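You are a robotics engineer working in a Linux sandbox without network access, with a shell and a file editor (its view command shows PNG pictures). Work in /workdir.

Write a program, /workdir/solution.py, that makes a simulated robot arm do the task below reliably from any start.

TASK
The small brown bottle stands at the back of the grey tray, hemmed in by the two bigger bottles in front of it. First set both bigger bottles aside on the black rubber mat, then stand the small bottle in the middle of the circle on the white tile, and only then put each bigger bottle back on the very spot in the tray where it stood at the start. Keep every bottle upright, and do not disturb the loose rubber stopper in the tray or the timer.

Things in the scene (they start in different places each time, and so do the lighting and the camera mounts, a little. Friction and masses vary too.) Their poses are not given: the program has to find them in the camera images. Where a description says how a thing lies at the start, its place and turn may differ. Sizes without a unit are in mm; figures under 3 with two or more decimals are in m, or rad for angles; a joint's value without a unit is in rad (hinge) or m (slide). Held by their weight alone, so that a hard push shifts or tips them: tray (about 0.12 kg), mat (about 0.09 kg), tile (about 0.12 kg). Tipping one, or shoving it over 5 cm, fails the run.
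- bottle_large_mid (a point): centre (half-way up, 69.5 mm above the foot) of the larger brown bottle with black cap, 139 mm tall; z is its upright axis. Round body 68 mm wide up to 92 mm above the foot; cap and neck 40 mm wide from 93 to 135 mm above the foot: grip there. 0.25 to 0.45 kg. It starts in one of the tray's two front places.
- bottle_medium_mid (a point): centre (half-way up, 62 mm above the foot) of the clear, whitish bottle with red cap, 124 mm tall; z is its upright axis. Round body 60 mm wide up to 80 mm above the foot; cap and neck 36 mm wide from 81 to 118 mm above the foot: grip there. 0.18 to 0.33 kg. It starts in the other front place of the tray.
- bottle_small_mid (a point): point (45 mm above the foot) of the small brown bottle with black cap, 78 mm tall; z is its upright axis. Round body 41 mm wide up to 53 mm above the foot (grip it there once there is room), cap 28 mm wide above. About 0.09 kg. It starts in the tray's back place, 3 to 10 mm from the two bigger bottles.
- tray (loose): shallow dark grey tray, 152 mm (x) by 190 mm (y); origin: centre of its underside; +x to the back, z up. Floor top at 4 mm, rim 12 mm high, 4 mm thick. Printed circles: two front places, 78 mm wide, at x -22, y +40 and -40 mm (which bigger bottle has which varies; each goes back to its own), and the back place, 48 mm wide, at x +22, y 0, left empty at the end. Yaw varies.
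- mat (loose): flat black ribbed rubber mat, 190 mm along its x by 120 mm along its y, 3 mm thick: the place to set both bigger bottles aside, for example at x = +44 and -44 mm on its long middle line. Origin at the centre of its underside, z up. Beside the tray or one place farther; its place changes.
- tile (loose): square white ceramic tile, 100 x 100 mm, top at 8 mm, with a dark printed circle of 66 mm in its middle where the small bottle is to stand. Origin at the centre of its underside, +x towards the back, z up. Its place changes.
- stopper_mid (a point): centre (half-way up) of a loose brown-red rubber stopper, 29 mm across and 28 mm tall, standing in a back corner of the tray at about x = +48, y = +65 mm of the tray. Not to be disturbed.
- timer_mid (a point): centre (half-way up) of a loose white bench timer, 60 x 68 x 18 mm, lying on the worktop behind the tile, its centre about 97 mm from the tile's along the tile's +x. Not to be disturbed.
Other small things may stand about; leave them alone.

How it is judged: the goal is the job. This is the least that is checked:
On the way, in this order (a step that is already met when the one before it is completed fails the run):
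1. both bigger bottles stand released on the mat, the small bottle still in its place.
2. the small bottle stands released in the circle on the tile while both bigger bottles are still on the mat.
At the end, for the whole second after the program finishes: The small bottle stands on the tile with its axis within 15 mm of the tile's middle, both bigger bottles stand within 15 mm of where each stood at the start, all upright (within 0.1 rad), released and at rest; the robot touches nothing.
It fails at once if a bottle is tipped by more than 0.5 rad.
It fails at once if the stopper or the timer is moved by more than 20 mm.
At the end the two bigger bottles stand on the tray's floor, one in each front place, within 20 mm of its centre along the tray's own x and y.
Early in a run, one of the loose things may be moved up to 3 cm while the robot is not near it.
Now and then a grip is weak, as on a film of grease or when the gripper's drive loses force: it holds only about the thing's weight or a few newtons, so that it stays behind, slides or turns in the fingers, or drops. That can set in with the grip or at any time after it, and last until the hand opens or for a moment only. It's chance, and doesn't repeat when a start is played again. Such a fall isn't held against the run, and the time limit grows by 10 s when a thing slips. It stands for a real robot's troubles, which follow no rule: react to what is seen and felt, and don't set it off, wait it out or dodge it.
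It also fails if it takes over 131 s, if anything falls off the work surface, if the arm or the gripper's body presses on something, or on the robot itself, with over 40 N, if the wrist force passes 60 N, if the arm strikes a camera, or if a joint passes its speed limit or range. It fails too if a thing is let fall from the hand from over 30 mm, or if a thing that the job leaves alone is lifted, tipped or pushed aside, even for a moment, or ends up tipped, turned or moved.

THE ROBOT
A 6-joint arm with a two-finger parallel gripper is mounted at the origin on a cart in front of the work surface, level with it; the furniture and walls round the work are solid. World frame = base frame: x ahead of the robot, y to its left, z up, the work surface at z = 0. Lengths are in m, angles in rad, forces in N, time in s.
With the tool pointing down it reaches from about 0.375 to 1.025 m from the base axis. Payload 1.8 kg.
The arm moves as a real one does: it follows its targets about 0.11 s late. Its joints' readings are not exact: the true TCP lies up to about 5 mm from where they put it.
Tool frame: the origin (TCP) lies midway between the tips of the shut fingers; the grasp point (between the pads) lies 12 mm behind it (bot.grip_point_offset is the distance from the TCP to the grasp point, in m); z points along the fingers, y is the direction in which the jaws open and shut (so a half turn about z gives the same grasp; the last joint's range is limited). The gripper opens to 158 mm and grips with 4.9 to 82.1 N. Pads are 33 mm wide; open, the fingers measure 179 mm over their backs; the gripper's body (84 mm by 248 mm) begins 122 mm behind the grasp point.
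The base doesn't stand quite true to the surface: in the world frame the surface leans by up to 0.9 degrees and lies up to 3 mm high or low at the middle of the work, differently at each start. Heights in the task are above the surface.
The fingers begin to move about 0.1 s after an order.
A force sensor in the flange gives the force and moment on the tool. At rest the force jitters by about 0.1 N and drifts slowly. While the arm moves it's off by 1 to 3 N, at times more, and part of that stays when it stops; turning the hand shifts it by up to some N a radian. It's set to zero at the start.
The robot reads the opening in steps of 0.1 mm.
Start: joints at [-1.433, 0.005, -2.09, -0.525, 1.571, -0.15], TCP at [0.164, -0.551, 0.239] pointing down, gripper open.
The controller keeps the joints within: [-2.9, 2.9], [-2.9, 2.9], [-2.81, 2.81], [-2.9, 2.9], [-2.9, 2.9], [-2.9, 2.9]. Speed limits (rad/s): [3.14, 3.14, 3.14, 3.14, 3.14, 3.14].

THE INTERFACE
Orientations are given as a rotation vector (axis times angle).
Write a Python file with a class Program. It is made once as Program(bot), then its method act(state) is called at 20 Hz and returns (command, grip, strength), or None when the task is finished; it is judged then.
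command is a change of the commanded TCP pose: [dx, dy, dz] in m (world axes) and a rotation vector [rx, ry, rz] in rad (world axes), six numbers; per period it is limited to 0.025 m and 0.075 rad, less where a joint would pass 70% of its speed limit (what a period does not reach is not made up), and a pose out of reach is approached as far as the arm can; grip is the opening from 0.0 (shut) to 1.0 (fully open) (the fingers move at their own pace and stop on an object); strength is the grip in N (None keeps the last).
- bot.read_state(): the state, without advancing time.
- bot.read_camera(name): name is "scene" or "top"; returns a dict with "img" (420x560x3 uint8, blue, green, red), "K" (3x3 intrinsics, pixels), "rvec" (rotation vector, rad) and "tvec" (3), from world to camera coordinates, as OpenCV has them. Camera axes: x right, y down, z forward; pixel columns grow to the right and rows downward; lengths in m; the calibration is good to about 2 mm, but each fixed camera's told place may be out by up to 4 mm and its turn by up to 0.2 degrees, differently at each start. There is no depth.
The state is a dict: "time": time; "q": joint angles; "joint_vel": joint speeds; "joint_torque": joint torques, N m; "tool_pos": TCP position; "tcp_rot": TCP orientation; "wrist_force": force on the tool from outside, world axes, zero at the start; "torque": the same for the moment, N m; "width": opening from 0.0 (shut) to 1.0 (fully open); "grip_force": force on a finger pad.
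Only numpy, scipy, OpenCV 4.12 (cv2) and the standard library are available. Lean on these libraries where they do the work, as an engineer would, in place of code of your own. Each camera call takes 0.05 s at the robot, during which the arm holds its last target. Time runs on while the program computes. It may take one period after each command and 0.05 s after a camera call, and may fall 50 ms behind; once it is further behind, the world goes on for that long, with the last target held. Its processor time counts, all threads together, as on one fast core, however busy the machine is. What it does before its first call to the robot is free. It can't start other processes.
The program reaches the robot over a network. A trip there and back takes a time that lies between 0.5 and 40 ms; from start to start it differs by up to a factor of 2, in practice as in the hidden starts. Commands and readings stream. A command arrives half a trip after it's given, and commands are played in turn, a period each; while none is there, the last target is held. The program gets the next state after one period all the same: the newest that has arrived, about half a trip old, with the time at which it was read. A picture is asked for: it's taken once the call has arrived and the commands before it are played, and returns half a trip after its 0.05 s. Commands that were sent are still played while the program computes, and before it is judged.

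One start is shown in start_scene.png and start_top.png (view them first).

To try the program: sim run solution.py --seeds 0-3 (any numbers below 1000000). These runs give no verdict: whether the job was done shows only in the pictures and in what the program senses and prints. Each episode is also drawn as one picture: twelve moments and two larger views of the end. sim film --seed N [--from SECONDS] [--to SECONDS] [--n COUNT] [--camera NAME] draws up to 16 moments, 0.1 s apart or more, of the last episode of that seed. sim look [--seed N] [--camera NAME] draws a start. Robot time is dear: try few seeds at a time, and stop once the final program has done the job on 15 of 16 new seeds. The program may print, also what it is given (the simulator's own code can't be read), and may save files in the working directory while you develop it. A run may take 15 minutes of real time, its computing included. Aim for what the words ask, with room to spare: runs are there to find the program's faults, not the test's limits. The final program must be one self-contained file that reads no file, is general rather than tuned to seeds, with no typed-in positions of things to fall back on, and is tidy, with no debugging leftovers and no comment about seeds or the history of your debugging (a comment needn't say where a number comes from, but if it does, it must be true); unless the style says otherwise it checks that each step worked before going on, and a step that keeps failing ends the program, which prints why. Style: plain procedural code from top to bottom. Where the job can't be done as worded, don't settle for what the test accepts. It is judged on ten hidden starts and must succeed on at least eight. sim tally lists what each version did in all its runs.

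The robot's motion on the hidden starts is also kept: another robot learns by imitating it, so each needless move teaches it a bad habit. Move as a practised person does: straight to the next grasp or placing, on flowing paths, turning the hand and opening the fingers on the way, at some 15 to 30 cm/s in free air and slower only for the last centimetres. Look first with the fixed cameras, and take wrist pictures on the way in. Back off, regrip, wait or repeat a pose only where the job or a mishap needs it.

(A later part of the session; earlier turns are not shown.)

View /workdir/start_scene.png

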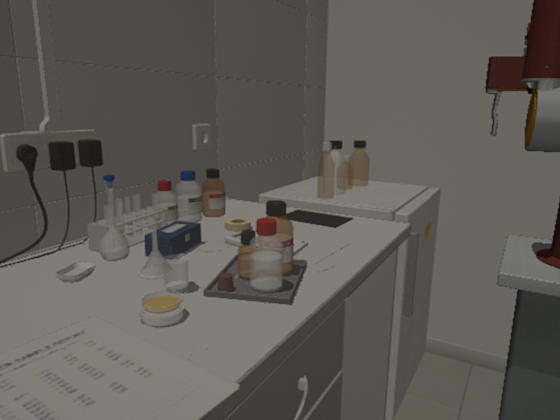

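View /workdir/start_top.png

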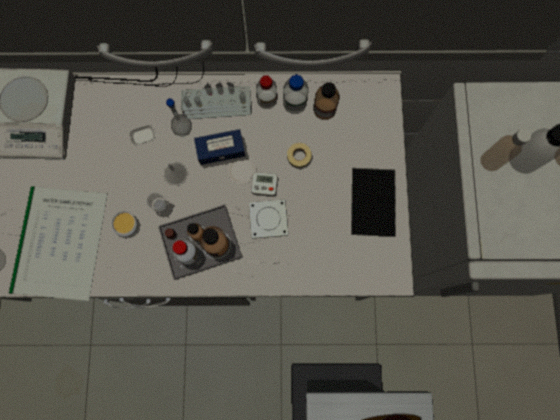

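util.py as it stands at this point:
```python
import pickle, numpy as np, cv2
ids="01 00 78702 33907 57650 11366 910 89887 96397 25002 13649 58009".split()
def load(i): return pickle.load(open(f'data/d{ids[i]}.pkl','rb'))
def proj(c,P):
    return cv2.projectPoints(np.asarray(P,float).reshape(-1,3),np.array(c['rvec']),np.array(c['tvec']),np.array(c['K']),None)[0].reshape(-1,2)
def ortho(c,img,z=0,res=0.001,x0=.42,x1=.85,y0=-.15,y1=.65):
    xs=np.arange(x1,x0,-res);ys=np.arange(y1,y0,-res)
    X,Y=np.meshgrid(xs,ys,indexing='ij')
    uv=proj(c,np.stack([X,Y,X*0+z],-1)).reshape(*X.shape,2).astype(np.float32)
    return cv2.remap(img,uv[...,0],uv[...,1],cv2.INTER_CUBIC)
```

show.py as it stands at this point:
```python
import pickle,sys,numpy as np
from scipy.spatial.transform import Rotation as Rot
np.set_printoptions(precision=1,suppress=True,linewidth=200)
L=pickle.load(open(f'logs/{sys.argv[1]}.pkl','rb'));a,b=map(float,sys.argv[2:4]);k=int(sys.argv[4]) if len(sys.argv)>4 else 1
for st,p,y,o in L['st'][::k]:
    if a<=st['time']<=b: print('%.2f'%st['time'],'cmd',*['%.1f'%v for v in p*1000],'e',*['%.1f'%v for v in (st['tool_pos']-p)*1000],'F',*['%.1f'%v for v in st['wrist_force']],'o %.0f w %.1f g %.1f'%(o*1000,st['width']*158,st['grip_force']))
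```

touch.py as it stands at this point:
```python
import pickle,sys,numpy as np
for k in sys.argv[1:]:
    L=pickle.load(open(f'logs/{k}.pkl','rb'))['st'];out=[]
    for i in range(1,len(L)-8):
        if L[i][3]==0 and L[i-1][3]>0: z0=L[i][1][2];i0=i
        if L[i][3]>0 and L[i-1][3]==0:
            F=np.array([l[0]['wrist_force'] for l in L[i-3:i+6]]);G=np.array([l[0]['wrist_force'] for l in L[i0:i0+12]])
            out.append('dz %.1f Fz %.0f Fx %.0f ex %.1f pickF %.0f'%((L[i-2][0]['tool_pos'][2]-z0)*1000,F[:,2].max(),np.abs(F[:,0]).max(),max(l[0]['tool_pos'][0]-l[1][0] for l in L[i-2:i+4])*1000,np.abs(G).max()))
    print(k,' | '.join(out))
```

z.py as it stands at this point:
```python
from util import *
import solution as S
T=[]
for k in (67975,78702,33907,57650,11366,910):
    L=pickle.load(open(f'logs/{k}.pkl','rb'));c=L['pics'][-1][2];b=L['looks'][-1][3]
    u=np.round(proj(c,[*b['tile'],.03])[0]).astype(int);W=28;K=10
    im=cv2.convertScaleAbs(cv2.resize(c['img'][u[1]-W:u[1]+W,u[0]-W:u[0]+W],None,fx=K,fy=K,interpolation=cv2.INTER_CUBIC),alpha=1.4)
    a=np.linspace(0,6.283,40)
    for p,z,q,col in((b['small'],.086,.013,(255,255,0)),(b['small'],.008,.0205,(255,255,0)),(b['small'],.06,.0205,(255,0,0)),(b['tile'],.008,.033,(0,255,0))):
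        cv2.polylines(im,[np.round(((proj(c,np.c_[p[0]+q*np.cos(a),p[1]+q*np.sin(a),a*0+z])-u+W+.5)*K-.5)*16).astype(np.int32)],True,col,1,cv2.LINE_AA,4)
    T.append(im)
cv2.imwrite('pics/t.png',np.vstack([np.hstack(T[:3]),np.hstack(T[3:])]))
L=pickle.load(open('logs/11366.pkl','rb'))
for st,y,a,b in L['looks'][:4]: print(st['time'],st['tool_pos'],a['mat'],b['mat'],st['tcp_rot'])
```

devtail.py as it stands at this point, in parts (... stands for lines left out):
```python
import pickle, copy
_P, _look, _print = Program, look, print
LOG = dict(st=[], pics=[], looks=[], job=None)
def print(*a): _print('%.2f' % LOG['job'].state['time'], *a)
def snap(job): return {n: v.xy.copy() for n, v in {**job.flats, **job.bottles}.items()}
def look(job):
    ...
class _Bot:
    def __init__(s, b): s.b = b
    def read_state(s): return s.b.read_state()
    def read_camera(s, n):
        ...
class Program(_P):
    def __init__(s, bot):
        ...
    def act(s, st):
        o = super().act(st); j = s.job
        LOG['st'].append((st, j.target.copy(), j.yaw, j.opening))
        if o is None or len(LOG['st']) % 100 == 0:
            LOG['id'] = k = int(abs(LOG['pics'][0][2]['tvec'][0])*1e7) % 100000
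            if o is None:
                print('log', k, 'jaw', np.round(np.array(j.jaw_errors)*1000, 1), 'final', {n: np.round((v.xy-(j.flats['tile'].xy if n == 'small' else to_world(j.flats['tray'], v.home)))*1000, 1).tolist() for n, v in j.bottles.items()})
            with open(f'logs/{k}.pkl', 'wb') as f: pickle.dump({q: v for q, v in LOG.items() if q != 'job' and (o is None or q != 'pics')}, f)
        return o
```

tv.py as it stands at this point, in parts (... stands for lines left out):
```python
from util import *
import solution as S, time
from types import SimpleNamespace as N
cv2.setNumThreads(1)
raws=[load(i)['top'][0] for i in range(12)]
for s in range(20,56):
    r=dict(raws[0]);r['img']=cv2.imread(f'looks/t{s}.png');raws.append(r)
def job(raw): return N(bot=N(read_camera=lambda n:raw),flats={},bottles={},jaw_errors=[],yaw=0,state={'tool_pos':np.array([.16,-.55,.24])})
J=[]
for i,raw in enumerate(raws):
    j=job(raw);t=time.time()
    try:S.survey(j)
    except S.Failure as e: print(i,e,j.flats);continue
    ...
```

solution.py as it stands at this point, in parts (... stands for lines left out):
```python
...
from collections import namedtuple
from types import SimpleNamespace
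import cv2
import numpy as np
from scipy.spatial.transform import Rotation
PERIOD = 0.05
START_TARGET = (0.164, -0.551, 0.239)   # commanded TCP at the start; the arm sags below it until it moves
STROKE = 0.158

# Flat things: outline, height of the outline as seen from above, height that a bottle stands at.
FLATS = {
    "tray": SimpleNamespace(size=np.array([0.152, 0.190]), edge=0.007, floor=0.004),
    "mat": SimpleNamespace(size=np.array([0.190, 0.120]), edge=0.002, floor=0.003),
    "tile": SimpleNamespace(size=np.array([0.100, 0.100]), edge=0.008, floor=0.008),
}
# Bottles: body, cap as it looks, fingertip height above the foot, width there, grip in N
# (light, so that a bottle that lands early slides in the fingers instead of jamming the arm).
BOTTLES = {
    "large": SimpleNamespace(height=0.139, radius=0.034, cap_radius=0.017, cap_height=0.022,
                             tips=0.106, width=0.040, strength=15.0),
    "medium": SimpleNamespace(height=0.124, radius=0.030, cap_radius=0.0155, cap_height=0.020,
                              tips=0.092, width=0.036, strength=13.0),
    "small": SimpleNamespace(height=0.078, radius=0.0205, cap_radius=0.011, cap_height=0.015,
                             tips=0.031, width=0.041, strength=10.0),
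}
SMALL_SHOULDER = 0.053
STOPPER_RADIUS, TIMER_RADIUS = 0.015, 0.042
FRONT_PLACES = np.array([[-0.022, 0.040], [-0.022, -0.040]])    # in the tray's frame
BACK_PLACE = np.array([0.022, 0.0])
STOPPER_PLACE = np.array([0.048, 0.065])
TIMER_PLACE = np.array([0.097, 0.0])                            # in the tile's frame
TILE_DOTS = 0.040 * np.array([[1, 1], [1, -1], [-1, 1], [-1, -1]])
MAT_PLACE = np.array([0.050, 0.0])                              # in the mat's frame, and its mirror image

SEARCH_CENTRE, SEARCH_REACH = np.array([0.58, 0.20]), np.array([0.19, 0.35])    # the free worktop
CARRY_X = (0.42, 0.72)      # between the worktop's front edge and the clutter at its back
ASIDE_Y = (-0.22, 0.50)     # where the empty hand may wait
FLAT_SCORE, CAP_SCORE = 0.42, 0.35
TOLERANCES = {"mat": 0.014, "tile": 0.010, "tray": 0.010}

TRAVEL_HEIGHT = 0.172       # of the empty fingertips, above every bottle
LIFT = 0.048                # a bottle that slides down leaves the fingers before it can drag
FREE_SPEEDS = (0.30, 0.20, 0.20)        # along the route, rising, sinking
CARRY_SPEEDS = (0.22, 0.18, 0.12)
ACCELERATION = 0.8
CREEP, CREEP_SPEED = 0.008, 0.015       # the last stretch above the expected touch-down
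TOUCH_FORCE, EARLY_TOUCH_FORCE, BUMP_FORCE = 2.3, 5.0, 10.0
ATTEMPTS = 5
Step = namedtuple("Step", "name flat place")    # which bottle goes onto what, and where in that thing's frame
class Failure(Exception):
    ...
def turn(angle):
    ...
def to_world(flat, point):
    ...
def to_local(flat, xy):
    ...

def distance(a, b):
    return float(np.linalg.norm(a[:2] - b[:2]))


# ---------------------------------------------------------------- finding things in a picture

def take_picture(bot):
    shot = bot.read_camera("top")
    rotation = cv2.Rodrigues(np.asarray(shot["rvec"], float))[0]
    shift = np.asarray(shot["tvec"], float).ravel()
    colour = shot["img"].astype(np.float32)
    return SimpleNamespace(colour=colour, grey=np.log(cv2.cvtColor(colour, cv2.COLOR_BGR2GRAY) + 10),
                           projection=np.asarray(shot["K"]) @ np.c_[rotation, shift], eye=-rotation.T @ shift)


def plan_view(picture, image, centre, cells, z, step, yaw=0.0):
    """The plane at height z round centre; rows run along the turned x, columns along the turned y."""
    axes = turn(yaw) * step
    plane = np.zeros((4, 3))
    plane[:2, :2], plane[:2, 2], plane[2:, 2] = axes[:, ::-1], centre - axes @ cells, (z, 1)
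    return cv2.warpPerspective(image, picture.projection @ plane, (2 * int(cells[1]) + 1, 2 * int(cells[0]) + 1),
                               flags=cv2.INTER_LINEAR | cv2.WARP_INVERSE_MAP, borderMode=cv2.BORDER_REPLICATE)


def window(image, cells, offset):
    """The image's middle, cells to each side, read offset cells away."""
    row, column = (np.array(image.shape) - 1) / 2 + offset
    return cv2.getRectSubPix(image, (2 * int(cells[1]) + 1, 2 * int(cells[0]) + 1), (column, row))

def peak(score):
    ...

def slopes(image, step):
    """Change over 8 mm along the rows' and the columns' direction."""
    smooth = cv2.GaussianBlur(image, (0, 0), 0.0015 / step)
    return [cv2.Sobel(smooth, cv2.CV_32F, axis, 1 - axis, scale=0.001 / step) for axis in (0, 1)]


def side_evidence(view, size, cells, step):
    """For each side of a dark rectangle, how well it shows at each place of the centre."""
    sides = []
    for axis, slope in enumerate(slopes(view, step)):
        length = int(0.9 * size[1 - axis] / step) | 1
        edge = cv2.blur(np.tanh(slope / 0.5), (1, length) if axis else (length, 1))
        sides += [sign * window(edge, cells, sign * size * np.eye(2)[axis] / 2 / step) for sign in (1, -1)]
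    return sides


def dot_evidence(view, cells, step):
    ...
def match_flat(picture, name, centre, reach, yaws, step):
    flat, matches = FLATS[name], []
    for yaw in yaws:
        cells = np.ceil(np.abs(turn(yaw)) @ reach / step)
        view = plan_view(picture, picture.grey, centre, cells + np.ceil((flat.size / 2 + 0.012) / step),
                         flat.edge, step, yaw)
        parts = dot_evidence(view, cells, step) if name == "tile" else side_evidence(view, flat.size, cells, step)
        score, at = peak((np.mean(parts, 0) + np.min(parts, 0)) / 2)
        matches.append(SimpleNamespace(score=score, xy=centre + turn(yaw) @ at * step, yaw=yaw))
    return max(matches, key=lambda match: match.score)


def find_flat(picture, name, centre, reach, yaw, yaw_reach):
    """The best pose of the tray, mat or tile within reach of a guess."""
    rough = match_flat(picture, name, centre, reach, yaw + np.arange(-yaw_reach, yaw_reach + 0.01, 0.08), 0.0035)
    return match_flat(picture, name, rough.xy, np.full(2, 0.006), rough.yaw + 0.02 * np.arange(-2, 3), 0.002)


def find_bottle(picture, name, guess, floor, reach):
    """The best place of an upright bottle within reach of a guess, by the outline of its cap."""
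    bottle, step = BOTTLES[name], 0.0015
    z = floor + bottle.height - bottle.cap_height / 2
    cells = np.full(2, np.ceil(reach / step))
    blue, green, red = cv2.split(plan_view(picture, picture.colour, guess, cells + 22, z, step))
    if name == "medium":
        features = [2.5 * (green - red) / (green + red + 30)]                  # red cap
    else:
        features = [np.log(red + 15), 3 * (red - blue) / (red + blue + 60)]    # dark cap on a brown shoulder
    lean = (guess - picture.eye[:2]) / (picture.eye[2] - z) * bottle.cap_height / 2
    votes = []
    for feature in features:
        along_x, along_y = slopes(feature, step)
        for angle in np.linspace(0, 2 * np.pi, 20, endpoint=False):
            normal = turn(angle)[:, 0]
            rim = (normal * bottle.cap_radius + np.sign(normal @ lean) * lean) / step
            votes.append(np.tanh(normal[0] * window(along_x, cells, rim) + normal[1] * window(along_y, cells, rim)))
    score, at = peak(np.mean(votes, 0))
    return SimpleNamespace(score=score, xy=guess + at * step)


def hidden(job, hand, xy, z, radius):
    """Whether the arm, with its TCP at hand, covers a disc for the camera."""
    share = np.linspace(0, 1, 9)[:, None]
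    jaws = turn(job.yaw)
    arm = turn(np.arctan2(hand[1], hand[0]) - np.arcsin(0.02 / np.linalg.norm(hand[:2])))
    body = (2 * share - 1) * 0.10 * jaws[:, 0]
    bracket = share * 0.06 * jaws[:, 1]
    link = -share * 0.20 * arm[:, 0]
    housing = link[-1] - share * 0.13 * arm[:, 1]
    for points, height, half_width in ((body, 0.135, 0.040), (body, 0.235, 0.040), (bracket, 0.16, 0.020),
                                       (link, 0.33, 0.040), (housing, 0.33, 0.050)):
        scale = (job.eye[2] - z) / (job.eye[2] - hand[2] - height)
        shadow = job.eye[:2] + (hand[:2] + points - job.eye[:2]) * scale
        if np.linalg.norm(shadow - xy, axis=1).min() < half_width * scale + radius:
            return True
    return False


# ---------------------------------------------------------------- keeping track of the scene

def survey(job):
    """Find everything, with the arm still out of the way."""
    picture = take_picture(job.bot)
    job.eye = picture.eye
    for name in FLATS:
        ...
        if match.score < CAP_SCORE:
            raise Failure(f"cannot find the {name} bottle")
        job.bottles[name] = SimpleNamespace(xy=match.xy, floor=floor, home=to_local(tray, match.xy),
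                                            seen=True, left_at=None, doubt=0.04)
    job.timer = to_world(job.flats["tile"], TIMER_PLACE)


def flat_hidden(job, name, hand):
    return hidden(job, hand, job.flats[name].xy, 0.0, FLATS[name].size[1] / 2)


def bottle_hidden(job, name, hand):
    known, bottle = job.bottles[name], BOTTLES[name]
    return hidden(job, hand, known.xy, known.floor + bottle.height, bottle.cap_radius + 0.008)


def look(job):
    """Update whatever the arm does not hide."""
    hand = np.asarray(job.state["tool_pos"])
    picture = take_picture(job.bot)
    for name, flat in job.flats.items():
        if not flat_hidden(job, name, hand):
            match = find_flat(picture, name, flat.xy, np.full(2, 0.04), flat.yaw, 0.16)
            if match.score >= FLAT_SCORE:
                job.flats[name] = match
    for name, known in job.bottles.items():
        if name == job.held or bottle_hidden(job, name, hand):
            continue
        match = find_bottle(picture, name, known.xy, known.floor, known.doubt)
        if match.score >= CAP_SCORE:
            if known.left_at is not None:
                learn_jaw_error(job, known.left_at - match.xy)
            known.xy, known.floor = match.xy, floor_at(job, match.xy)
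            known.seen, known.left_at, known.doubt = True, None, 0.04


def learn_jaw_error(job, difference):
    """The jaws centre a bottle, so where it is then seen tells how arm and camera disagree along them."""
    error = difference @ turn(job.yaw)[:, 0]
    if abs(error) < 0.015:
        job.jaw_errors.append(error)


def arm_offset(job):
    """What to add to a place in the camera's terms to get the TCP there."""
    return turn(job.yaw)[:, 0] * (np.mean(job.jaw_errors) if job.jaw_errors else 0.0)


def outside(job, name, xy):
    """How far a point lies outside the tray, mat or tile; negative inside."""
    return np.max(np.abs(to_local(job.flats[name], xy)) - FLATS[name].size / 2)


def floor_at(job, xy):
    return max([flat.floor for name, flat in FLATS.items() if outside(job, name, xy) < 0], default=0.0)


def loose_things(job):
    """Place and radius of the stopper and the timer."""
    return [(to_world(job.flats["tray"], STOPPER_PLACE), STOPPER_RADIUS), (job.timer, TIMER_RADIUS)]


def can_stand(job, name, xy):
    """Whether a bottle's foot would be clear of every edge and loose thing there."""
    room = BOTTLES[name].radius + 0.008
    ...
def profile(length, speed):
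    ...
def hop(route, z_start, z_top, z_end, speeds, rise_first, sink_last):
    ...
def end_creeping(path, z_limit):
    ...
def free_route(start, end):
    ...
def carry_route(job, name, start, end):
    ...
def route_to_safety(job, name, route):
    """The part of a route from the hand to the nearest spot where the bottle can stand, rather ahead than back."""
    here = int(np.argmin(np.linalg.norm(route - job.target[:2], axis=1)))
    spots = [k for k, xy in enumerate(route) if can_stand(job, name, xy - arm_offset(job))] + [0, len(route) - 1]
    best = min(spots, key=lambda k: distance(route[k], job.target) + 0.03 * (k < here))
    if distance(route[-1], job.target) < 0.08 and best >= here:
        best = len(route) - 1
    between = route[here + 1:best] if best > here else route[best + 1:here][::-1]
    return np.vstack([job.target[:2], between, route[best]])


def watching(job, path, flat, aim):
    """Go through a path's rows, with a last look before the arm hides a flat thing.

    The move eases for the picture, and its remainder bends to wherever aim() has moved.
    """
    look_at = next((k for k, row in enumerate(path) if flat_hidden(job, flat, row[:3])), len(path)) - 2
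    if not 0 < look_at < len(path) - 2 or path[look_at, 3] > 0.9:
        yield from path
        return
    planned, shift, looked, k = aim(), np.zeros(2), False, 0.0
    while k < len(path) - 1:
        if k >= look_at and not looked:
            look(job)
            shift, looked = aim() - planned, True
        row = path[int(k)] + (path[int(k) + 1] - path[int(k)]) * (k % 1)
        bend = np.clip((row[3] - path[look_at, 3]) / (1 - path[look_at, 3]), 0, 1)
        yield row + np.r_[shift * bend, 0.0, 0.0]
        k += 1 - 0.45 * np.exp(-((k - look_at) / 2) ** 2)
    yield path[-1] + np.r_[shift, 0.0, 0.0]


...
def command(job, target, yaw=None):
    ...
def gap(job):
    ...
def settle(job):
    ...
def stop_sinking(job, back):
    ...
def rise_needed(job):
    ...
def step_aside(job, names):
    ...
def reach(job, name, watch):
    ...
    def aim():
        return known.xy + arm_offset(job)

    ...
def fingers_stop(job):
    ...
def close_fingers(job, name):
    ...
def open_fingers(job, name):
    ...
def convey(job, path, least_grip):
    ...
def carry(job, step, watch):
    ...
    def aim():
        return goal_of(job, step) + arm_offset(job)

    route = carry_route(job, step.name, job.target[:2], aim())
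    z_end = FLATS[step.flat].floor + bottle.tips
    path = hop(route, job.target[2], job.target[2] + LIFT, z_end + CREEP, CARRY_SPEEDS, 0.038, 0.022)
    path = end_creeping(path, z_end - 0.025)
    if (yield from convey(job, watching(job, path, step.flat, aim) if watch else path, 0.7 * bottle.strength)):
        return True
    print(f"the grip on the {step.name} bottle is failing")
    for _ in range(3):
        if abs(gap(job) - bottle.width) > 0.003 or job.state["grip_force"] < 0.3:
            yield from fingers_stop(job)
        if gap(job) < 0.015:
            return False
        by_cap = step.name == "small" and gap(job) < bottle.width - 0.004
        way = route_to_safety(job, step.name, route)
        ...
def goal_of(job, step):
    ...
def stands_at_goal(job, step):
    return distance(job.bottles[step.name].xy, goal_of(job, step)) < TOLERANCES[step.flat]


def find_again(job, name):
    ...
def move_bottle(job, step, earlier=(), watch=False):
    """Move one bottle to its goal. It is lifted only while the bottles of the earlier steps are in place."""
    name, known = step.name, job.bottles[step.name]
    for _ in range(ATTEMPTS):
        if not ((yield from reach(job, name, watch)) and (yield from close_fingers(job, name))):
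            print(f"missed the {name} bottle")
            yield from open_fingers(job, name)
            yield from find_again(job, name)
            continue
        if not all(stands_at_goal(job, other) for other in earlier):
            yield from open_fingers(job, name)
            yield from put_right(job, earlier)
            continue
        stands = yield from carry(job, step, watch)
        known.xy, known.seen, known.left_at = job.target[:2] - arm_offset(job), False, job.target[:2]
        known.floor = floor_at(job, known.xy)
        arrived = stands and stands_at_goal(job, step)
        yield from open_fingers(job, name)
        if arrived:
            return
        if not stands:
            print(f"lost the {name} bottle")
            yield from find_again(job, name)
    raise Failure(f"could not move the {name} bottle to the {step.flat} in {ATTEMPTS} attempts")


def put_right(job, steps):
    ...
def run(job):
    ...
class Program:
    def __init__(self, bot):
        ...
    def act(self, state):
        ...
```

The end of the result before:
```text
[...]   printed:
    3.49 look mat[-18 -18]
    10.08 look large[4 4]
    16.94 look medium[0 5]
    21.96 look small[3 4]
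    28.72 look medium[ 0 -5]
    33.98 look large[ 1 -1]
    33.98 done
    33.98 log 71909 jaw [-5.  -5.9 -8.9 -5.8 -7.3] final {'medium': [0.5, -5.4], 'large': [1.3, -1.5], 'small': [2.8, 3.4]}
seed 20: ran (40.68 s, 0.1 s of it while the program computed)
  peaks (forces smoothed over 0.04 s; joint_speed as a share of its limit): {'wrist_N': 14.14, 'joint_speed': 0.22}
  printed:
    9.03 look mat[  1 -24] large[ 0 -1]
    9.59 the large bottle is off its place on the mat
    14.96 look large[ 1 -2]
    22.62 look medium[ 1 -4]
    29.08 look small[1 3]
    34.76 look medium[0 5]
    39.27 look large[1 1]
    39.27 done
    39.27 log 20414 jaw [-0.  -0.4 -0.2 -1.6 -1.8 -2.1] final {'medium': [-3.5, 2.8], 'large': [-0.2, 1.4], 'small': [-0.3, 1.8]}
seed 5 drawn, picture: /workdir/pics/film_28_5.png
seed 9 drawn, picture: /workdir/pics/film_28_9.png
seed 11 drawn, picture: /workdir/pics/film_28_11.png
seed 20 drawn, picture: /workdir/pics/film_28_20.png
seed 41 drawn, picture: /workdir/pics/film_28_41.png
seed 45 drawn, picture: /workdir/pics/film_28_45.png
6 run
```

```bash
cd /workdir; cat > z.py <<'E'
from util import *
import solution as S
T=[]
for k in (58009,20414):
    L=pickle.load(open(f'logs/{k}.pkl','rb'))
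    R=[]
    for t,n,c in L['pics'][:5]:
        im=cv2.convertScaleAbs(c['img'][130:330,180:440],alpha=1.5);im=cv2.resize(im,(380,292));cv2.putText(im,'%.2f'%t,(5,20),0,.7,(0,255,0),2);R.append(im)
    T.append(np.hstack(R))
R=[]
for k,t0 in ((25002,22.4),(25002,28.3),(11366,21.4),(71909,21.9),(76293,22.5)):
    L=pickle.load(open(f'logs/{k}.pkl','rb'));i=[j for j,p in enumerate(L['pics']) if p[0]>t0][0];c=L['pics'][i][2];b=L['looks'][i-1][3]
    u=np.round(proj(c,[*b['tile'],.03])[0]).astype(int);W=19;K=10
    im=cv2.convertScaleAbs(cv2.resize(c['img'][u[1]-W:u[1]+W,u[0]-W:u[0]+W],None,fx=K,fy=K,interpolation=cv2.INTER_CUBIC),alpha=1.4)
    a=np.linspace(0,6.283,40)
    for p,z,q,col in((b['small'],.086,.013,(255,255,0)),(b['small'],.008,.0205,(255,255,0)),(b['tile'],.008,.033,(0,255,0))):
        cv2.polylines(im,[np.round(((proj(c,np.c_[p[0]+q*np.cos(a),p[1]+q*np.sin(a),a*0+z])-u+W+.5)*K-.5)*16).astype(np.int32)],True,col,1,cv2.LINE_AA,4)
    R.append(im)
T.append(np.hstack(R))
cv2.imwrite('pics/t.png',np.vstack(T))
E
python3 z.py; python3 touch.py 11366 25002 58009 76293 71909 20414; python3 show.py 25002 19.6 21.3; sim film --seed 11 --from 2 --to 6.5 --n 16 --camera top
```

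View /workdir/pics/t.png

```text
11366 dz 2.6 Fz 7 Fx 3 ex 1.1 pickF 3 | dz 4.2 Fz 12 Fx 6 ex 1.2 pickF 6 | dz 10.8 Fz 5 Fx 2 ex 1.2 pickF 4 | dz -1.4 Fz 4 Fx 2 ex 1.1 pickF 5 | dz -1.0 Fz 11 Fx 2 ex 2.2 pickF 3
25002 dz -3.1 Fz 4 Fx 3 ex 0.6 pickF 3 | dz -2.6 Fz 7 Fx 5 ex 0.9 pickF 4 | dz 4.0 Fz 6 Fx 3 ex 1.1 pickF 5 | dz 1.0 Fz 0 Fx 2 ex 0.6 pickF 2 | dz 1.5 Fz 7 Fx 5 ex 1.3 pickF 3 | dz 4.2 Fz 6 Fx 3 ex 1.4 pickF 3 | dz 4.4 Fz 12 Fx 5 ex 2.9 pickF 3
58009 dz 0.8 Fz 9 Fx 4 ex 1.5 pickF 2 | dz 0.8 Fz 3 Fx 1 ex 1.0 pickF 3 | dz 0.1 Fz 14 Fx 7 ex 1.2 pickF 2 | dz 1.7 Fz 17 Fx 10 ex 1.5 pickF 5 | dz 3.3 Fz 11 Fx 3 ex 1.4 pickF 4 | dz 1.2 Fz 8 Fx 3 ex 1.5 pickF 7 | dz 1.1 Fz 9 Fx 3 ex 1.7 pickF 4
76293 dz -3.4 Fz 10 Fx 7 ex 1.2 pickF 4 | dz -3.4 Fz 4 Fx 4 ex 0.8 pickF 5 | dz -1.4 Fz 7 Fx 2 ex 0.9 pickF 4 | dz 6.4 Fz 8 Fx 3 ex 2.2 pickF 4 | dz 4.5 Fz 8 Fx 3 ex 2.0 pickF 4
71909 dz -0.7 Fz 3 Fx 3 ex 0.8 pickF 4 | dz 0.5 Fz 5 Fx 4 ex 0.6 pickF 4 | dz 5.5 Fz 7 Fx 3 ex 1.4 pickF 4 | dz 1.7 Fz 4 Fx 2 ex 1.9 pickF 4 | dz 2.6 Fz 3 Fx 4 ex 1.5 pickF 4
20414 dz 1.3 Fz 9 Fx 6 ex 1.3 pickF 5 | dz 0.9 Fz 5 Fx 1 ex 0.5 pickF 5 | dz 0.8 Fz 6 Fx 5 ex 1.2 pickF 5 | dz 3.3 Fz 14 Fx 9 ex 1.3 pickF 4 | dz 1.1 Fz 3 Fx 0 ex 0.2 pickF 3 | dz -0.8 Fz 10 Fx 3 ex 2.0 pickF 7 | dz -0.6 Fz 5 Fx 3 ex 1.6 pickF 4
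19.64 cmd 591.3 221.1 46.2 e 0.3 -0.7 7.5 F -0.6 -1.0 -0.8 o 0 w 40.8 g 10.0
19.69 cmd 591.3 221.1 45.5 e 0.4 -0.7 4.4 F -0.4 -0.5 -2.6 o 0 w 40.8 g 10.0
19.74 cmd 591.3 221.1 44.8 e 0.1 -0.8 2.5 F -0.5 -1.3 -1.7 o 0 w 40.8 g 10.0
19.79 cmd 591.3 221.1 44.0 e 0.2 -0.7 2.2 F -0.6 -0.7 -1.9 o 0 w 40.8 g 10.0
19.84 cmd 591.3 221.1 43.2 e 0.8 -0.5 2.7 F -0.3 -0.7 -1.5 o 0 w 40.8 g 10.0
19.89 cmd 591.3 221.1 42.5 e 1.2 -0.5 3.1 F -0.2 -1.1 -1.4 o 0 w 40.8 g 10.0
19.94 cmd 591.3 221.1 41.7 e 1.2 -0.5 3.3 F -0.6 -1.1 -1.5 o 0 w 40.8 g 10.0
19.99 cmd 591.3 221.1 41.0 e 0.8 -0.3 3.1 F -1.0 -0.4 -1.5 o 0 w 40.8 g 10.0
20.04 cmd 591.3 221.1 40.2 e 0.4 -0.0 2.9 F -0.5 -0.1 -1.4 o 0 w 40.8 g 10.0
20.09 cmd 591.3 221.1 39.5 e 0.1 0.0 2.8 F -0.9 -0.9 -1.4 o 0 w 40.8 g 10.0
20.14 cmd 591.3 221.1 38.7 e 0.1 -0.1 2.7 F -0.4 -0.4 -1.7 o 0 w 40.8 g 10.0
20.19 cmd 591.3 221.1 38.0 e 0.0 0.0 2.6 F -0.5 -0.6 -1.7 o 0 w 40.8 g 10.0
20.24 cmd 591.3 221.1 37.2 e -0.0 0.0 2.6 F -0.2 -0.5 -1.8 o 0 w 40.8 g 10.0
20.29 cmd 591.3 221.1 36.5 e -0.1 -0.0 2.5 F -0.2 -0.9 -0.9 o 0 w 40.8 g 10.0
20.34 cmd 591.3 221.1 39.7 e -0.1 0.0 -1.5 F -2.3 -1.8 2.7 o 0 w 40.8 g 10.0
20.39 cmd 591.3 221.1 39.7 e 0.6 0.2 -1.5 F -1.6 -0.7 2.6 o 71 w 40.8 g 10.0
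20.44 cmd 591.3 221.1 39.7 e 1.1 0.3 -1.6 F -2.7 -0.7 6.1 o 71 w 40.8 g 10.0
20.57 cmd 591.3 221.1 39.7 e 0.5 0.1 -2.1 F -0.6 -0.7 0.3 o 71 w 47.4 g 0.0
20.62 cmd 591.3 221.1 40.6 e -0.2 -0.1 -3.7 F -0.5 -0.7 -1.3 o 71 w 59.4 g 0.0
20.68 cmd 591.3 221.1 43.3 e -0.0 0.0 -6.0 F 0.2 -0.2 -0.1 o 71 w 67.0 g 0.0
20.73 cmd 591.3 221.1 48.0 e -0.1 0.1 -10.6 F 0.3 0.1 -0.6 o 71 w 69.6 g 0.0
20.77 cmd 591.3 221.1 54.8 e -1.0 -0.4 -17.5 F -0.2 -1.3 -1.5 o 71 w 70.5 g 0.0
20.82 cmd 591.3 221.1 63.3 e -1.9 -0.5 -24.9 F -0.5 -1.0 -1.9 o 71 w 70.9 g 0.0
20.88 cmd 591.3 221.1 72.8 e -2.6 -0.6 -31.3 F -0.5 -0.7 -1.6 o 71 w 70.9 g 0.0
20.93 cmd 591.3 221.1 82.2 e -3.5 -0.9 -35.8 F -0.4 -0.7 -2.3 o 71 w 71.0 g 0.0
20.98 cmd 591.3 221.1 91.7 e -4.7 -1.2 -38.7 F -0.5 -2.3 -2.5 o 71 w 71.0 g 0.0
21.02 cmd 591.0 221.8 101.1 e -4.6 -1.6 -39.7 F -0.2 -0.9 -1.7 o 71 w 71.0 g 0.0
21.07 cmd 590.0 223.6 110.6 e -3.0 -3.4 -39.4 F -0.6 -0.9 -0.9 o 71 w 71.0 g 0.0
21.12 cmd 588.2 227.1 120.0 e -0.4 -6.9 -38.7 F -0.3 -0.8 -1.6 o 71 w 71.0 g 0.0
21.18 cmd 585.4 232.6 129.5 e 2.6 -12.2 -38.4 F -0.4 -1.2 -1.7 o 71 w 71.0 g 0.0
21.23 cmd 581.5 240.1 138.9 e 6.1 -19.1 -38.4 F -0.7 -1.9 -1.6 o 71 w 71.0 g 0.0
21.27 cmd 576.5 249.6 148.4 e 9.7 -26.4 -38.5 F 0.3 -2.0 -1.2 o 80 w 71.0 g 0.0
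picture: /workdir/pics/part_2_11.png
```

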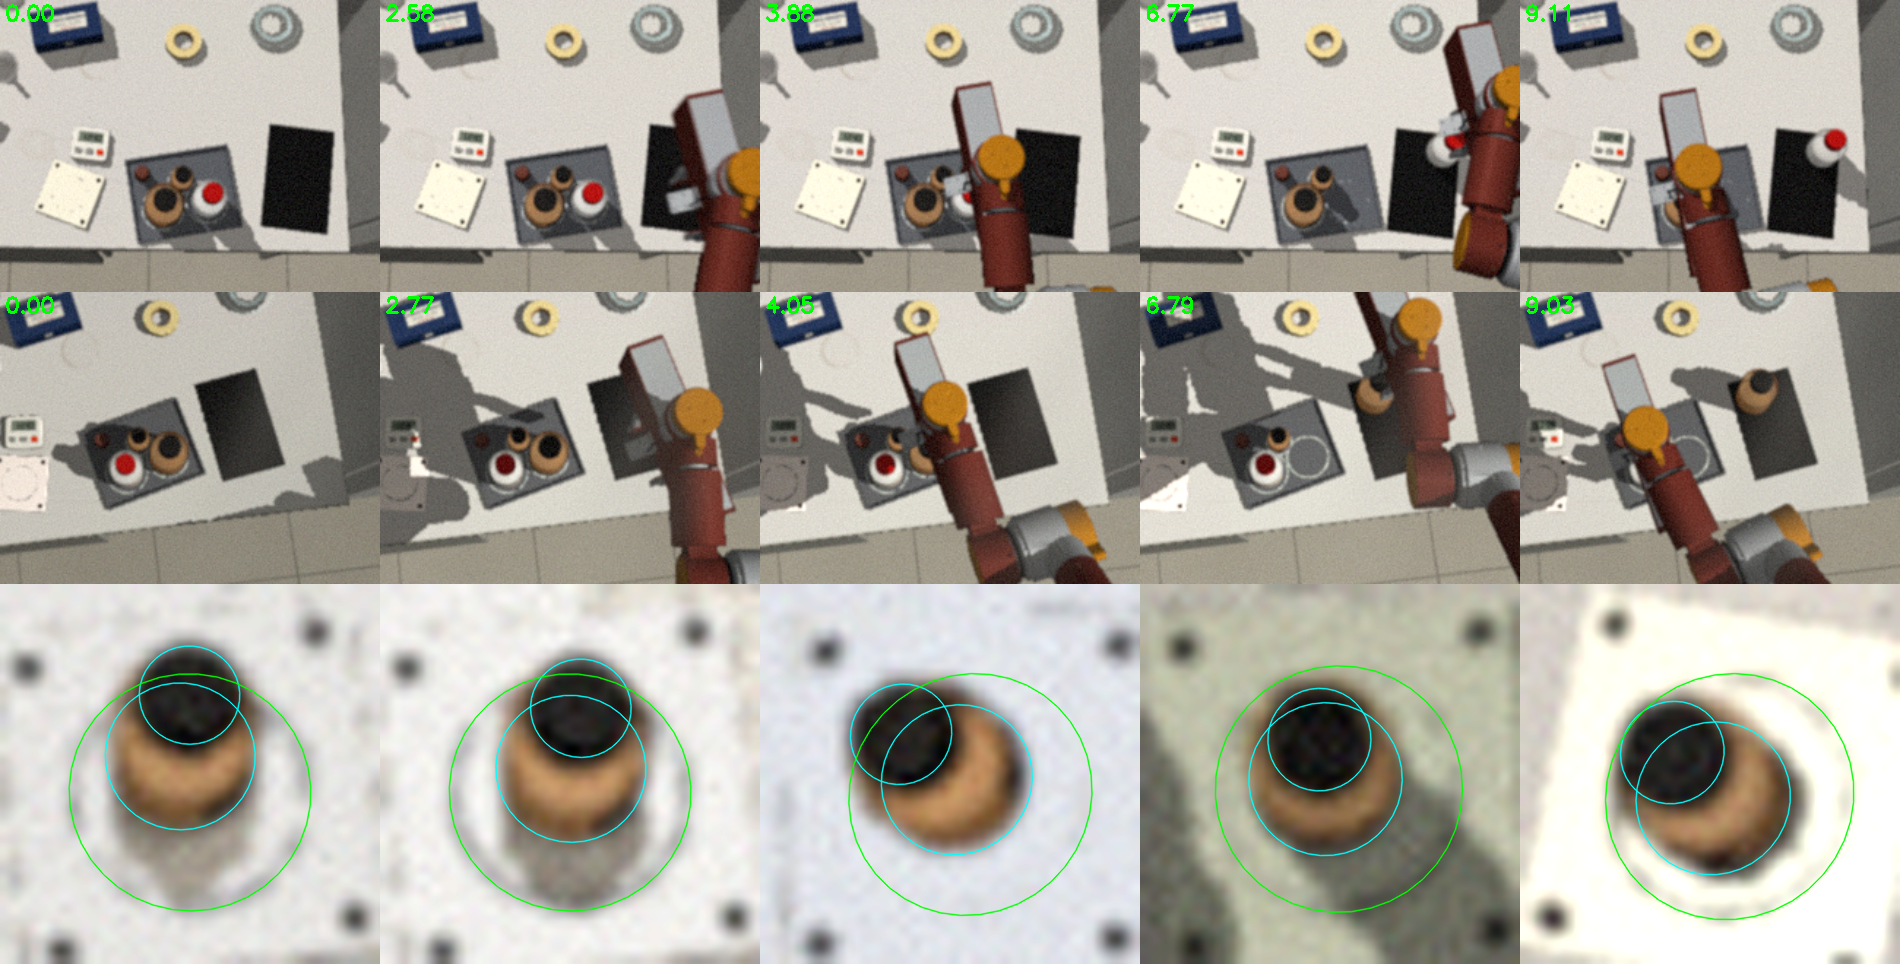

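```bash
cd /workdir; cat > bias.py <<'E'
from util import *
import solution as S, glob, sys
from types import SimpleNamespace as N
D=[]
for f in glob.glob('logs/*.pkl'):
    L=pickle.load(open(f,'rb'))
    if 'pics' not in L or len(L['st'])<500: continue
    st=L['st'];pics=[(t,S.take_picture(N(read_camera=lambda n,c=c:c))) for t,n,c in L['pics']]
    looks=L['looks'];yaw=looks[-1][1];j=N(eye=pics[0][1].eye,yaw=yaw)
    cl=[i for i in range(1,len(st)) if st[i][3]==0 and st[i-1][3]>0];op=[i for i in range(1,len(st)) if st[i][3]>0 and st[i-1][3]==0]
    if len(cl)!=5: continue
    fl=[(.004,.003),(.004,.003),(.004,.008),(.003,.004),(.003,.004)]
    for k,(a,b) in enumerate(zip(cl,op)):
        w=st[b-3][0]['width']*158;n='medium' if w<38 else 'small' if k==2 else 'large'
        def best(lo,hi,xy,fz):
            o=[]
            for i,(t,p) in enumerate(pics):
                hand=np.array([.16,-.55,.23]) if i==0 else looks[i-1][0]['tool_pos']
                if lo<=t<hi and not S.hidden(j,hand,xy,S.BOTTLES[n].height,.035): o.append((p,xy,fz))
            return o
        t=lambda i:st[i][0]['time']
        pre=best(0 if k<3 else t(op[4-k])+.3,t(a)-.3,st[a][1][:2],fl[k][0]);post=best(t(b)+.3,t(cl[4-k])-.3 if k<2 else 1e3,st[b][1][:2],fl[k][1])
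        if pre and post: D.append((f,k,n,yaw,pre[-1],post[0]))
def ev(tag):
    R={}
    for f,k,n,yaw,pre,post in D:
        m=[S.find_bottle(p,n,xy,fz,.04) for p,xy,fz in (pre,post)]
        e=[S.turn(-yaw)@(q.xy-x[1])*1000 for q,x in zip(m,(pre,post))]
        R.setdefault(n,[]).append((post[1][1]-pre[1][1],e[1][1]-e[0][1],e[1][0],k,m[0].score,m[1].score,hash(f)%10**6))
    allr=np.vstack([np.array(v) for v in R.values()])
    print(tag)
    for n,v in R.items():
        v=np.array(v);p=np.polyfit(v[:,0],v[:,1],1)
        rel=np.array([r[2]-allr[(allr[:,6]==r[6])&(allr[:,3]<2),2].mean() for r in v])
        print('  ',n,len(v),'slope %.1f rms %.1f'%(p[0],np.sqrt((v[:,1]**2).mean())),'jaw vs mat',[('%.1f'%np.nanmean(rel[s]),'%.1f'%np.nanstd(rel[s])) for s in (v[:,3]<2,v[:,3]>=2) if s.any()],'score min %.2f mean %.2f'%(v[:,4:6].min(),v[:,4:6].mean()))
if __name__=='__main__':
  ev('now')
  import inspect
  src=inspect.getsource(S.find_bottle)
  for tag,a,b in (('lin','[3 * (green - red) / (np.percentile(red, 95) + 10)]','[3*red / (np.percentile(red, 90) + 10), 5 * (red - blue) / (np.percentile(red, 90) + 10)]'),
     ('lin brown','[2 * (green - red) / (np.percentile(red-green, 99) + 15)]','[2 * (red - blue) / (np.percentile(red-blue, 97) + 10)]'),
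     ('lin2','[2 * (green - red) / (np.percentile(red-green, 99) + 15)]','[2*np.minimum(red / (np.percentile(red, 75) + 10),1), 2 * (red - blue) / (np.percentile(red-blue, 97) + 10)]')):
    exec(src.replace('[2.5 * (green - red) / (green + red + 30)]',a).replace('[np.log(red + 15), 3 * (red - blue) / (red + blue + 60)]',b),S.__dict__);ev(tag)
E
python3 bias.py
```

```text
now
   medium 16 slope 11.2 rms 3.4 jaw vs mat [('0.0', '0.6'), ('1.6', '2.0')] score min 0.87 mean 0.94
   large 16 slope 5.7 rms 1.9 jaw vs mat [('-0.0', '0.6'), ('0.9', '1.9')] score min 0.42 mean 0.62
   small 8 slope 11.1 rms 3.3 jaw vs mat [('3.5', '2.4')] score min 0.44 mean 0.59
lin
   medium 16 slope 13.4 rms 3.9 jaw vs mat [('0.6', '0.7'), ('1.9', '2.2')] score min 0.92 mean 0.97
   large 16 slope 3.9 rms 1.5 jaw vs mat [('-0.6', '0.7'), ('0.6', '2.1')] score min 0.65 mean 0.77
   small 8 slope 8.3 rms 2.5 jaw vs mat [('3.2', '2.5')] score min 0.56 mean 0.70
lin brown
   medium 16 slope 13.3 rms 3.9 jaw vs mat [('0.5', '0.7'), ('1.7', '2.0')] score min 0.88 mean 0.94
   large 16 slope 3.2 rms 1.4 jaw vs mat [('-0.5', '0.7'), ('0.1', '2.3')] score min 0.60 mean 0.78
   small 8 slope 3.4 rms 1.8 jaw vs mat [('2.4', '2.9')] score min 0.35 mean 0.68
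lin2
   medium 16 slope 13.3 rms 3.9 jaw vs mat [('0.6', '0.6'), ('1.9', '2.1')] score min 0.88 mean 0.94
   large 16 slope 4.1 rms 1.5 jaw vs mat [('-0.6', '0.6'), ('0.6', '2.0')] score min 0.62 mean 0.73
   small 8 slope 8.4 rms 2.6 jaw vs mat [('3.4', '2.6')] score min 0.44 mean 0.69
```

```bash
cd /workdir; python3 - <<'E'
s=open('solution.py').read()
a=s.index('    if name == "medium":\n        features');b=s.index("    lean = (guess")
s=s[:a]+'''    if name == "medium":    # a red cap
        features = [2 * (green - red) / (np.percentile(red - green, 99) + 15)]
    else:                   # a dark cap on a brown shoulder
        features = [2 * red / (np.percentile(red, 90) + 10), 2 * (red - blue) / (np.percentile(red - blue, 97) + 10)]
'''+s[b:]
open('solution.py','w').write(s)
E
cat > b2.py <<'E'
from bias import *
for L,M,Sm in (((.017,.022),(.0155,.020),(.011,.015)),((.018,.022),(.0165,.004),(.012,.015)),((.019,.022),(.0175,.004),(.013,.015)),((.018,.016),(.0185,.004),(.013,.006)),((.019,.016),(.017,.008),(.012,.006)),((.02,.016),(.017,.002),(.014,.006))):
    for n,v in zip(('large','medium','small'),(L,M,Sm)): S.BOTTLES[n].cap_radius,S.BOTTLES[n].cap_height=v
    ev((L,M,Sm))
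E
python3 b2.py
```

```text
((0.017, 0.022), (0.0155, 0.02), (0.011, 0.015))
   medium 16 slope 13.3 rms 3.9 jaw vs mat [('0.6', '0.6'), ('1.9', '2.1')] score min 0.88 mean 0.94
   large 16 slope 3.7 rms 1.4 jaw vs mat [('-0.6', '0.6'), ('0.4', '2.0')] score min 0.58 mean 0.70
   small 8 slope 8.2 rms 2.5 jaw vs mat [('3.4', '2.6')] score min 0.43 mean 0.66
((0.018, 0.022), (0.0165, 0.004), (0.012, 0.015))
   medium 16 slope 7.0 rms 2.3 jaw vs mat [('-0.2', '0.6'), ('1.5', '1.8')] score min 0.93 mean 0.95
   large 16 slope 3.8 rms 1.5 jaw vs mat [('0.2', '0.6'), ('1.1', '1.8')] score min 0.60 mean 0.73
   small 8 slope 8.6 rms 2.7 jaw vs mat [('4.1', '2.6')] score min 0.46 mean 0.69
((0.019, 0.022), (0.0175, 0.004), (0.013, 0.015))
   medium 16 slope 6.9 rms 2.3 jaw vs mat [('-0.2', '0.6'), ('1.5', '1.7')] score min 0.90 mean 0.93
   large 16 slope 3.8 rms 1.6 jaw vs mat [('0.2', '0.6'), ('1.0', '1.7')] score min 0.56 mean 0.71
   small 8 slope 8.9 rms 2.8 jaw vs mat [('4.0', '2.4')] score min 0.47 mean 0.69
((0.018, 0.016), (0.0185, 0.004), (0.013, 0.006))
   medium 16 slope 6.6 rms 2.2 jaw vs mat [('0.1', '0.7'), ('1.8', '2.1')] score min 0.84 mean 0.88
   large 16 slope 0.8 rms 0.9 jaw vs mat [('-0.1', '0.7'), ('1.0', '1.9')] score min 0.61 mean 0.72
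   small 8 slope 5.1 rms 1.8 jaw vs mat [('3.6', '2.5')] score min 0.46 mean 0.69
((0.019, 0.016), (0.017, 0.008), (0.012, 0.006))
   medium 16 slope 8.5 rms 2.7 jaw vs mat [('0.3', '0.6'), ('1.9', '1.9')] score min 0.90 mean 0.94
   large 16 slope 1.0 rms 1.0 jaw vs mat [('-0.3', '0.6'), ('0.7', '1.8')] score min 0.60 mean 0.72
   small 8 slope 5.0 rms 1.8 jaw vs mat [('3.5', '2.4')] score min 0.45 mean 0.68
((0.02, 0.016), (0.017, 0.002), (0.014, 0.006))
   medium 16 slope 6.2 rms 2.1 jaw vs mat [('0.0', '0.7'), ('1.7', '1.6')] score min 0.93 mean 0.95
   large 16 slope 1.2 rms 1.1 jaw vs mat [('-0.0', '0.7'), ('0.9', '1.7')] score min 0.54 mean 0.67
   small 8 slope 6.3 rms 2.0 jaw vs mat [('3.7', '2.3')] score min 0.45 mean 0.67
```

```bash
cd /workdir; python3 - <<'E'
s=open('solution.py').read()
def rep(a,b,n=1):
    global s
    assert s.count(a)>=1,a
    s=s.replace(a,b)
def between(a,b,new):
    global s
    i=s.index(a);j=s.index(b,i);s=s[:i]+new+s[j:]
between("# Bottles: body","SMALL_SHOULDER",'''# Bottles. cap_radius, cap_height: the part of the cap that shows from above. tips: fingertip height
# above the foot; width: the bottle's there. strength: grip in N, light so that a bottle that lands early
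# slides in the fingers. drift: how far beyond the TCP, along the jaws, it tends to end up when set down.
BOTTLES = {
    "large": SimpleNamespace(height=0.139, radius=0.034, cap_radius=0.0182, cap_height=0.018,
                             tips=0.106, width=0.040, strength=15.0, drift=0.0),
    "medium": SimpleNamespace(height=0.124, radius=0.030, cap_radius=0.0168, cap_height=0.003,
                              tips=0.092, width=0.036, strength=13.0, drift=0.0),
    "small": SimpleNamespace(height=0.078, radius=0.0205, cap_radius=0.0125, cap_height=0.008,
                             tips=0.031, width=0.041, strength=10.0, drift=0.003),
}
''')
rep('''TOLERANCES = {"mat": 0.014, "tile": 0.010, "tray": 0.010}''','''HIDDEN_EVIDENCE = 0.35      # what a piece of outline counts for when the arm covers it
TOLERANCES = {"mat": (0.014, 0.028), "tile": (0.010, 0.010), "tray": (0.010, 0.010)}    # along the thing's x and y''')
between("def take_picture","def plan_view",'''def take_picture(bot):
    shot = bot.read_camera("top")
    rotation = cv2.Rodrigues(np.asarray(shot["rvec"], float))[0]
    shift = np.asarray(shot["tvec"], float).ravel()
    colour = shot["img"].astype(np.float32)
    grey = np.log(cv2.cvtColor(colour, cv2.COLOR_BGR2GRAY) + 10)
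    return SimpleNamespace(colour=colour, grey=grey, clear=np.ones_like(grey),
                           projection=np.asarray(shot["K"]) @ np.c_[rotation, shift], eye=-rotation.T @ shift)


def blank_out(picture, centres, radii):
    """Mark discs on the worktop as not visible."""
    for (x, y), radius in zip(centres, radii):
        middle, rim = (p[:2] / p[2] for p in np.array([[x, y, 0, 1], [x, y + radius, 0, 1]]) @ picture.projection.T)
        cv2.circle(picture.clear, (round(middle[0]), round(middle[1])), round(distance(middle, rim)), 0.0, -1)


''')
rep("def side_evidence(view, size, cells, step):","def side_evidence(view, clear, size, cells, step):")
between("        edge = cv2.blur(np.tanh","    return sides",'''        edge = np.tanh(slope / 0.5) * clear
        for sign in (1, -1):
            side = cv2.blur(sign * edge + HIDDEN_EVIDENCE * (1 - clear), (1, length) if axis else (length, 1))
            sides.append(window(side, cells, sign * size * np.eye(2)[axis] / 2 / step))
''')
between("        view = plan_view(picture, picture.grey","        score, at = peak((np.mean",'''        padded = cells + np.ceil((flat.size / 2 + 0.012) / step)
        view, clear = (plan_view(picture, image, centre, padded, flat.edge, step, yaw)
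                       for image in (picture.grey, picture.clear))
        if name == "tile":
            parts = dot_evidence(view, cells, step)
        else:
            parts = side_evidence(view, clear, flat.size, cells, step)
''')
between("def find_bottle","    bottle, step =",'''def find_bottle(picture, name, guess, floor, reach, taken=()):
    """The best place of an upright bottle within reach of a guess and off the taken places, by its cap's outline."""
''')
rep('''    score, at = peak(np.mean(votes, 0))
''','''    scores = np.mean(votes, 0)
    for xy in taken:
        row, column = (xy - guess) / step + cells
        cv2.circle(scores, (round(column), round(row)), round(0.03 / step), -1.0, -1)
    score, at = peak(scores)
''')
between("def hidden(","# ---------------------------------------------------------------- keeping",'''def arm_cover(job, hand, z):
    """Centres and radii of discs at height z that the arm hides from the camera, with its TCP at hand."""
    share = np.linspace(0, 1, 9)[:, None]
    jaws, arm = turn(job.yaw), turn(np.arctan2(hand[1], hand[0]) - 0.04)
    body = (2 * share - 1) * 0.10 * jaws[:, 0]
    bracket = share * 0.06 * jaws[:, 1]
    link = -share * 0.20 * arm[:, 0]
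    housing = link[-1] - share * 0.13 * arm[:, 1]
    heights = hand[2] + np.repeat([0.135, 0.235, 0.16, 0.33, 0.33], len(share))
    half_widths = np.repeat([0.040, 0.040, 0.020, 0.040, 0.050], len(share))
    scale = (job.eye[2] - z) / (job.eye[2] - heights)
    points = hand[:2] + np.vstack([body, body, bracket, link, housing])
    return job.eye[:2] + (points - job.eye[:2]) * scale[:, None], half_widths * scale


def hidden_share(job, name, hand):
    """How much of the outline of the tray, mat or tile the arm hides."""
    flat = job.flats[name]
    outline = flat.xy + (OUTLINE * FLATS[name].size) @ turn(flat.yaw).T
    centres, radii = arm_cover(job, hand, 0.0)
    return np.mean((np.linalg.norm(outline[:, None] - centres, axis=2) < radii).any(axis=1))


def bottle_hidden(job, name, hand):
    known, bottle = job.bottles[name], BOTTLES[name]
    centres, radii = arm_cover(job, hand, known.floor + bottle.height)
    return bool(np.any(np.linalg.norm(known.xy - centres, axis=1) < radii + bottle.cap_radius + 0.008))


''')
rep("MAT_PLACE = ","OUTLINE = np.array([(x, y) for x in range(-2, 3) for y in range(-2, 3) if 2 in (abs(x), abs(y))]) / 4\nMAT_PLACE = ")
between("def flat_hidden","def outside",'''def look(job):
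    """Update whatever the arm does not hide."""
    hand = np.asarray(job.state["tool_pos"])
    picture = take_picture(job.bot)
    centres, radii = arm_cover(job, hand, 0.0)
    blank_out(picture, centres, radii + 0.005)
    for name, flat in job.flats.items():
        if hidden_share(job, name, hand) <= (0.0 if name == "tile" else 0.5):
            match = find_flat(picture, name, flat.xy, np.full(2, 0.04), flat.yaw, 0.16)
            moved = distance(match.xy, flat.xy) > 0.004 or abs(match.yaw - flat.yaw) > 0.07
            if moved and match.score >= FLAT_SCORE:
                job.flats[name] = match
    for name, known in job.bottles.items():
        if name == job.held or bottle_hidden(job, name, hand):
            continue
        others = [other.xy for other in job.bottles.values() if other is not known]
        match = find_bottle(picture, name, known.xy, known.floor, known.doubt, others)
        if match.score >= CAP_SCORE:
            if known.left_at is not None:
                learn_jaw_error(job, match.xy, known.left_at)
            known.xy, known.floor = match.xy, floor_at(job, match.xy)
            known.seen, known.left_at, known.doubt = True, None, 0.04


def learn_jaw_error(job, seen_at, left_at):
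    """The jaws centre a bottle, so where it is then seen tells how arm and camera disagree along them."""
    error = (left_at - seen_at) @ turn(job.yaw)[:, 0]
    if abs(error) < 0.018:
        job.jaw_errors.append((seen_at, error))


def arm_offset(job, xy):
    """What to add to a place in the camera's terms to get the TCP there. Nearby measurements count most."""
    if not job.jaw_errors:
        return np.zeros(2)
    weights = [1 / (distance(place, xy) ** 2 + 0.1 ** 2) for place, _ in job.jaw_errors]
    return turn(job.yaw)[:, 0] * np.average([error for _, error in job.jaw_errors], weights=weights)


def drift(job, name):
    return turn(job.yaw)[:, 0] * BOTTLES[name].drift


''')
rep("xy - arm_offset(job))]","xy - arm_offset(job, xy))]")
rep("if flat_hidden(job, flat, row[:3])), len(path)) - 2","if hidden_share(job, flat, row[:3]) > 0.35), 0) - 1")
rep("return known.xy + arm_offset(job)","return known.xy + arm_offset(job, known.xy)")
rep("        return goal_of(job, step) + arm_offset(job)","        goal = goal_of(job, step)\n        return goal + arm_offset(job, goal) - drift(job, step.name)")
rep("        known.xy, known.seen, known.left_at = job.target[:2] - arm_offset(job), False, job.target[:2]\n",
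"        known.seen, known.left_at = False, job.target[:2] + drift(job, name)\n        known.xy = known.left_at - arm_offset(job, known.left_at)\n")
rep("    return distance(job.bottles[step.name].xy, goal_of(job, step)) < TOLERANCES[step.flat]",
"    error = to_local(job.flats[step.flat], job.bottles[step.name].xy) - step.place\n    return np.linalg.norm(error / TOLERANCES[step.flat]) < 1")
open('solution.py','w').write(s)
E
sed -i 's/np.array(j.jaw_errors)/np.array([e for _, e in j.jaw_errors])/' devtail.py
cat > replay.py <<'E'
from util import *
import solution as S, glob, time
from types import SimpleNamespace as N
cv2.setNumThreads(1)
rng=np.random.default_rng(0);FP={n:[] for n in S.BOTTLES};TP={n:[] for n in S.BOTTLES};E={n:[] for n in S.FLATS};TT=[]
for f in glob.glob('logs/*.pkl'):
    L=pickle.load(open(f,'rb'))
    if 'pics' not in L or len(L['st'])<500: continue
    j=N(bot=N(read_camera=lambda n:L['pics'][0][2]),flats={},bottles={},jaw_errors=[],yaw=0);S.survey(j)
    fin=L['looks'][-1][3]
    for (t,_,c),(st,yaw,a,b) in zip(L['pics'][1:],L['looks']):
        if t<3.7: continue
        j.yaw=yaw;pic=S.take_picture(N(read_camera=lambda n:c));hand=st['tool_pos']
        ce,r=S.arm_cover(j,hand,0);S.blank_out(pic,ce,r+.005)
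        for n in S.FLATS:
            j.flats[n].xy=fin[n];h=S.hidden_share(j,n,hand)
            if h<=(0 if n=='tile' else .8):
                t0=time.time();m=S.find_flat(pic,n,fin[n]+rng.uniform(-.02,.02,2),np.full(2,.04),j.flats[n].yaw,.16);TT.append(time.time()-t0)
                E[n].append((h,m.score,S.distance(m.xy,fin[n])*1000))
                if m.score>.42 and h<=.5 and E[n][-1][2]>4: print(f,t,n,np.round(E[n][-1],2))
        for n in S.BOTTLES:
            j.bottles[n].xy=b[n]
            if not S.bottle_hidden(j,n,hand): TP[n].append(S.find_bottle(pic,n,b[n],.004,.04).score)
            g=np.array([rng.uniform(.45,.7),rng.uniform(-.05,.45)]);j.bottles[n].xy=g
            if not S.bottle_hidden(j,n,hand) and S.distance(g,b[n])>.17 and S.distance(g,hand)>.17:
                m=S.find_bottle(pic,n,g,.004,.09,[b[o] for o in S.BOTTLES if o!=n]);FP[n].append(m.score)
for n in TP: print(n,'true',np.round(np.percentile(TP[n],[0,2,10,50]),2),'false',np.round(np.percentile(FP[n],[50,90,98,100]),2))
for n,v in E.items():
    v=np.array(v)
    for lo,hi in((-1,0),(0,.25),(.25,.5),(.5,.8)):
        w=v[(v[:,0]>lo)&(v[:,0]<=hi)]
        if len(w): print(n,hi,len(w),'score',np.round(np.percentile(w[:,1],[0,10,50]),2),'err',np.round(np.percentile(w[:,2],[50,90,100]),1))
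print(np.mean(TT))
E
python3 replay.py; sed -i 's/job(raw): return N(/job(raw): return N(held=None,/' tv.py; python3 tv.py | cut -c1-200 | awk 'NR<=48{print $1,$2,$3,$5,$0~/cannot/}' | head -3;  python3 tv.py | grep -c cannot; python3 tv.py | head -48 | sed 's/.*| //' | sed 's/\[[^]]*\]//g' | sort -k3 | head -4
```

```text
logs/71909.pkl 20.025 tray [0.   0.66 4.04]
large true [0.56 0.56 0.67 0.72] false [0.35 0.53 0.65 0.69]
medium true [0.88 0.89 0.93 0.94] false [0.36 0.48 0.6  0.66]
small true [0.55 0.56 0.64 0.73] false [0.35 0.51 0.61 0.61]
tray 0 35 score [0.64 0.75 0.8 ] err [0.3 2.  4. ]
tray 0.25 20 score [0.53 0.54 0.63] err [0.5 2.6 3.7]
tray 0.5 41 score [0.42 0.48 0.5 ] err [1.  2.1 2.9]
tray 0.8 35 score [0.38 0.4  0.44] err [1.2 2.  7.6]
mat 0 67 score [0.73 0.83 0.96] err [0.2 1.9 3.2]
mat 0.25 8 score [0.63 0.64 0.76] err [1.7 2.4 3.2]
mat 0.5 23 score [0.49 0.5  0.52] err [1.5 3.5 3.9]
mat 0.8 32 score [0.4  0.41 0.44] err [1.7 3.8 9.2]
tile 0 90 score [0.22 0.43 0.86] err [0.1 1.7 2.4]
0.020182589180449136
0 0.60 0.096 0.91 0
1 0.48 0.095 0.92 0
2 0.51 0.104 0.85 0
0
0.95  0.76  0.45 
0.95  0.73  0.47 
0.95  0.74  0.47 
0.94  0.69  0.48
```

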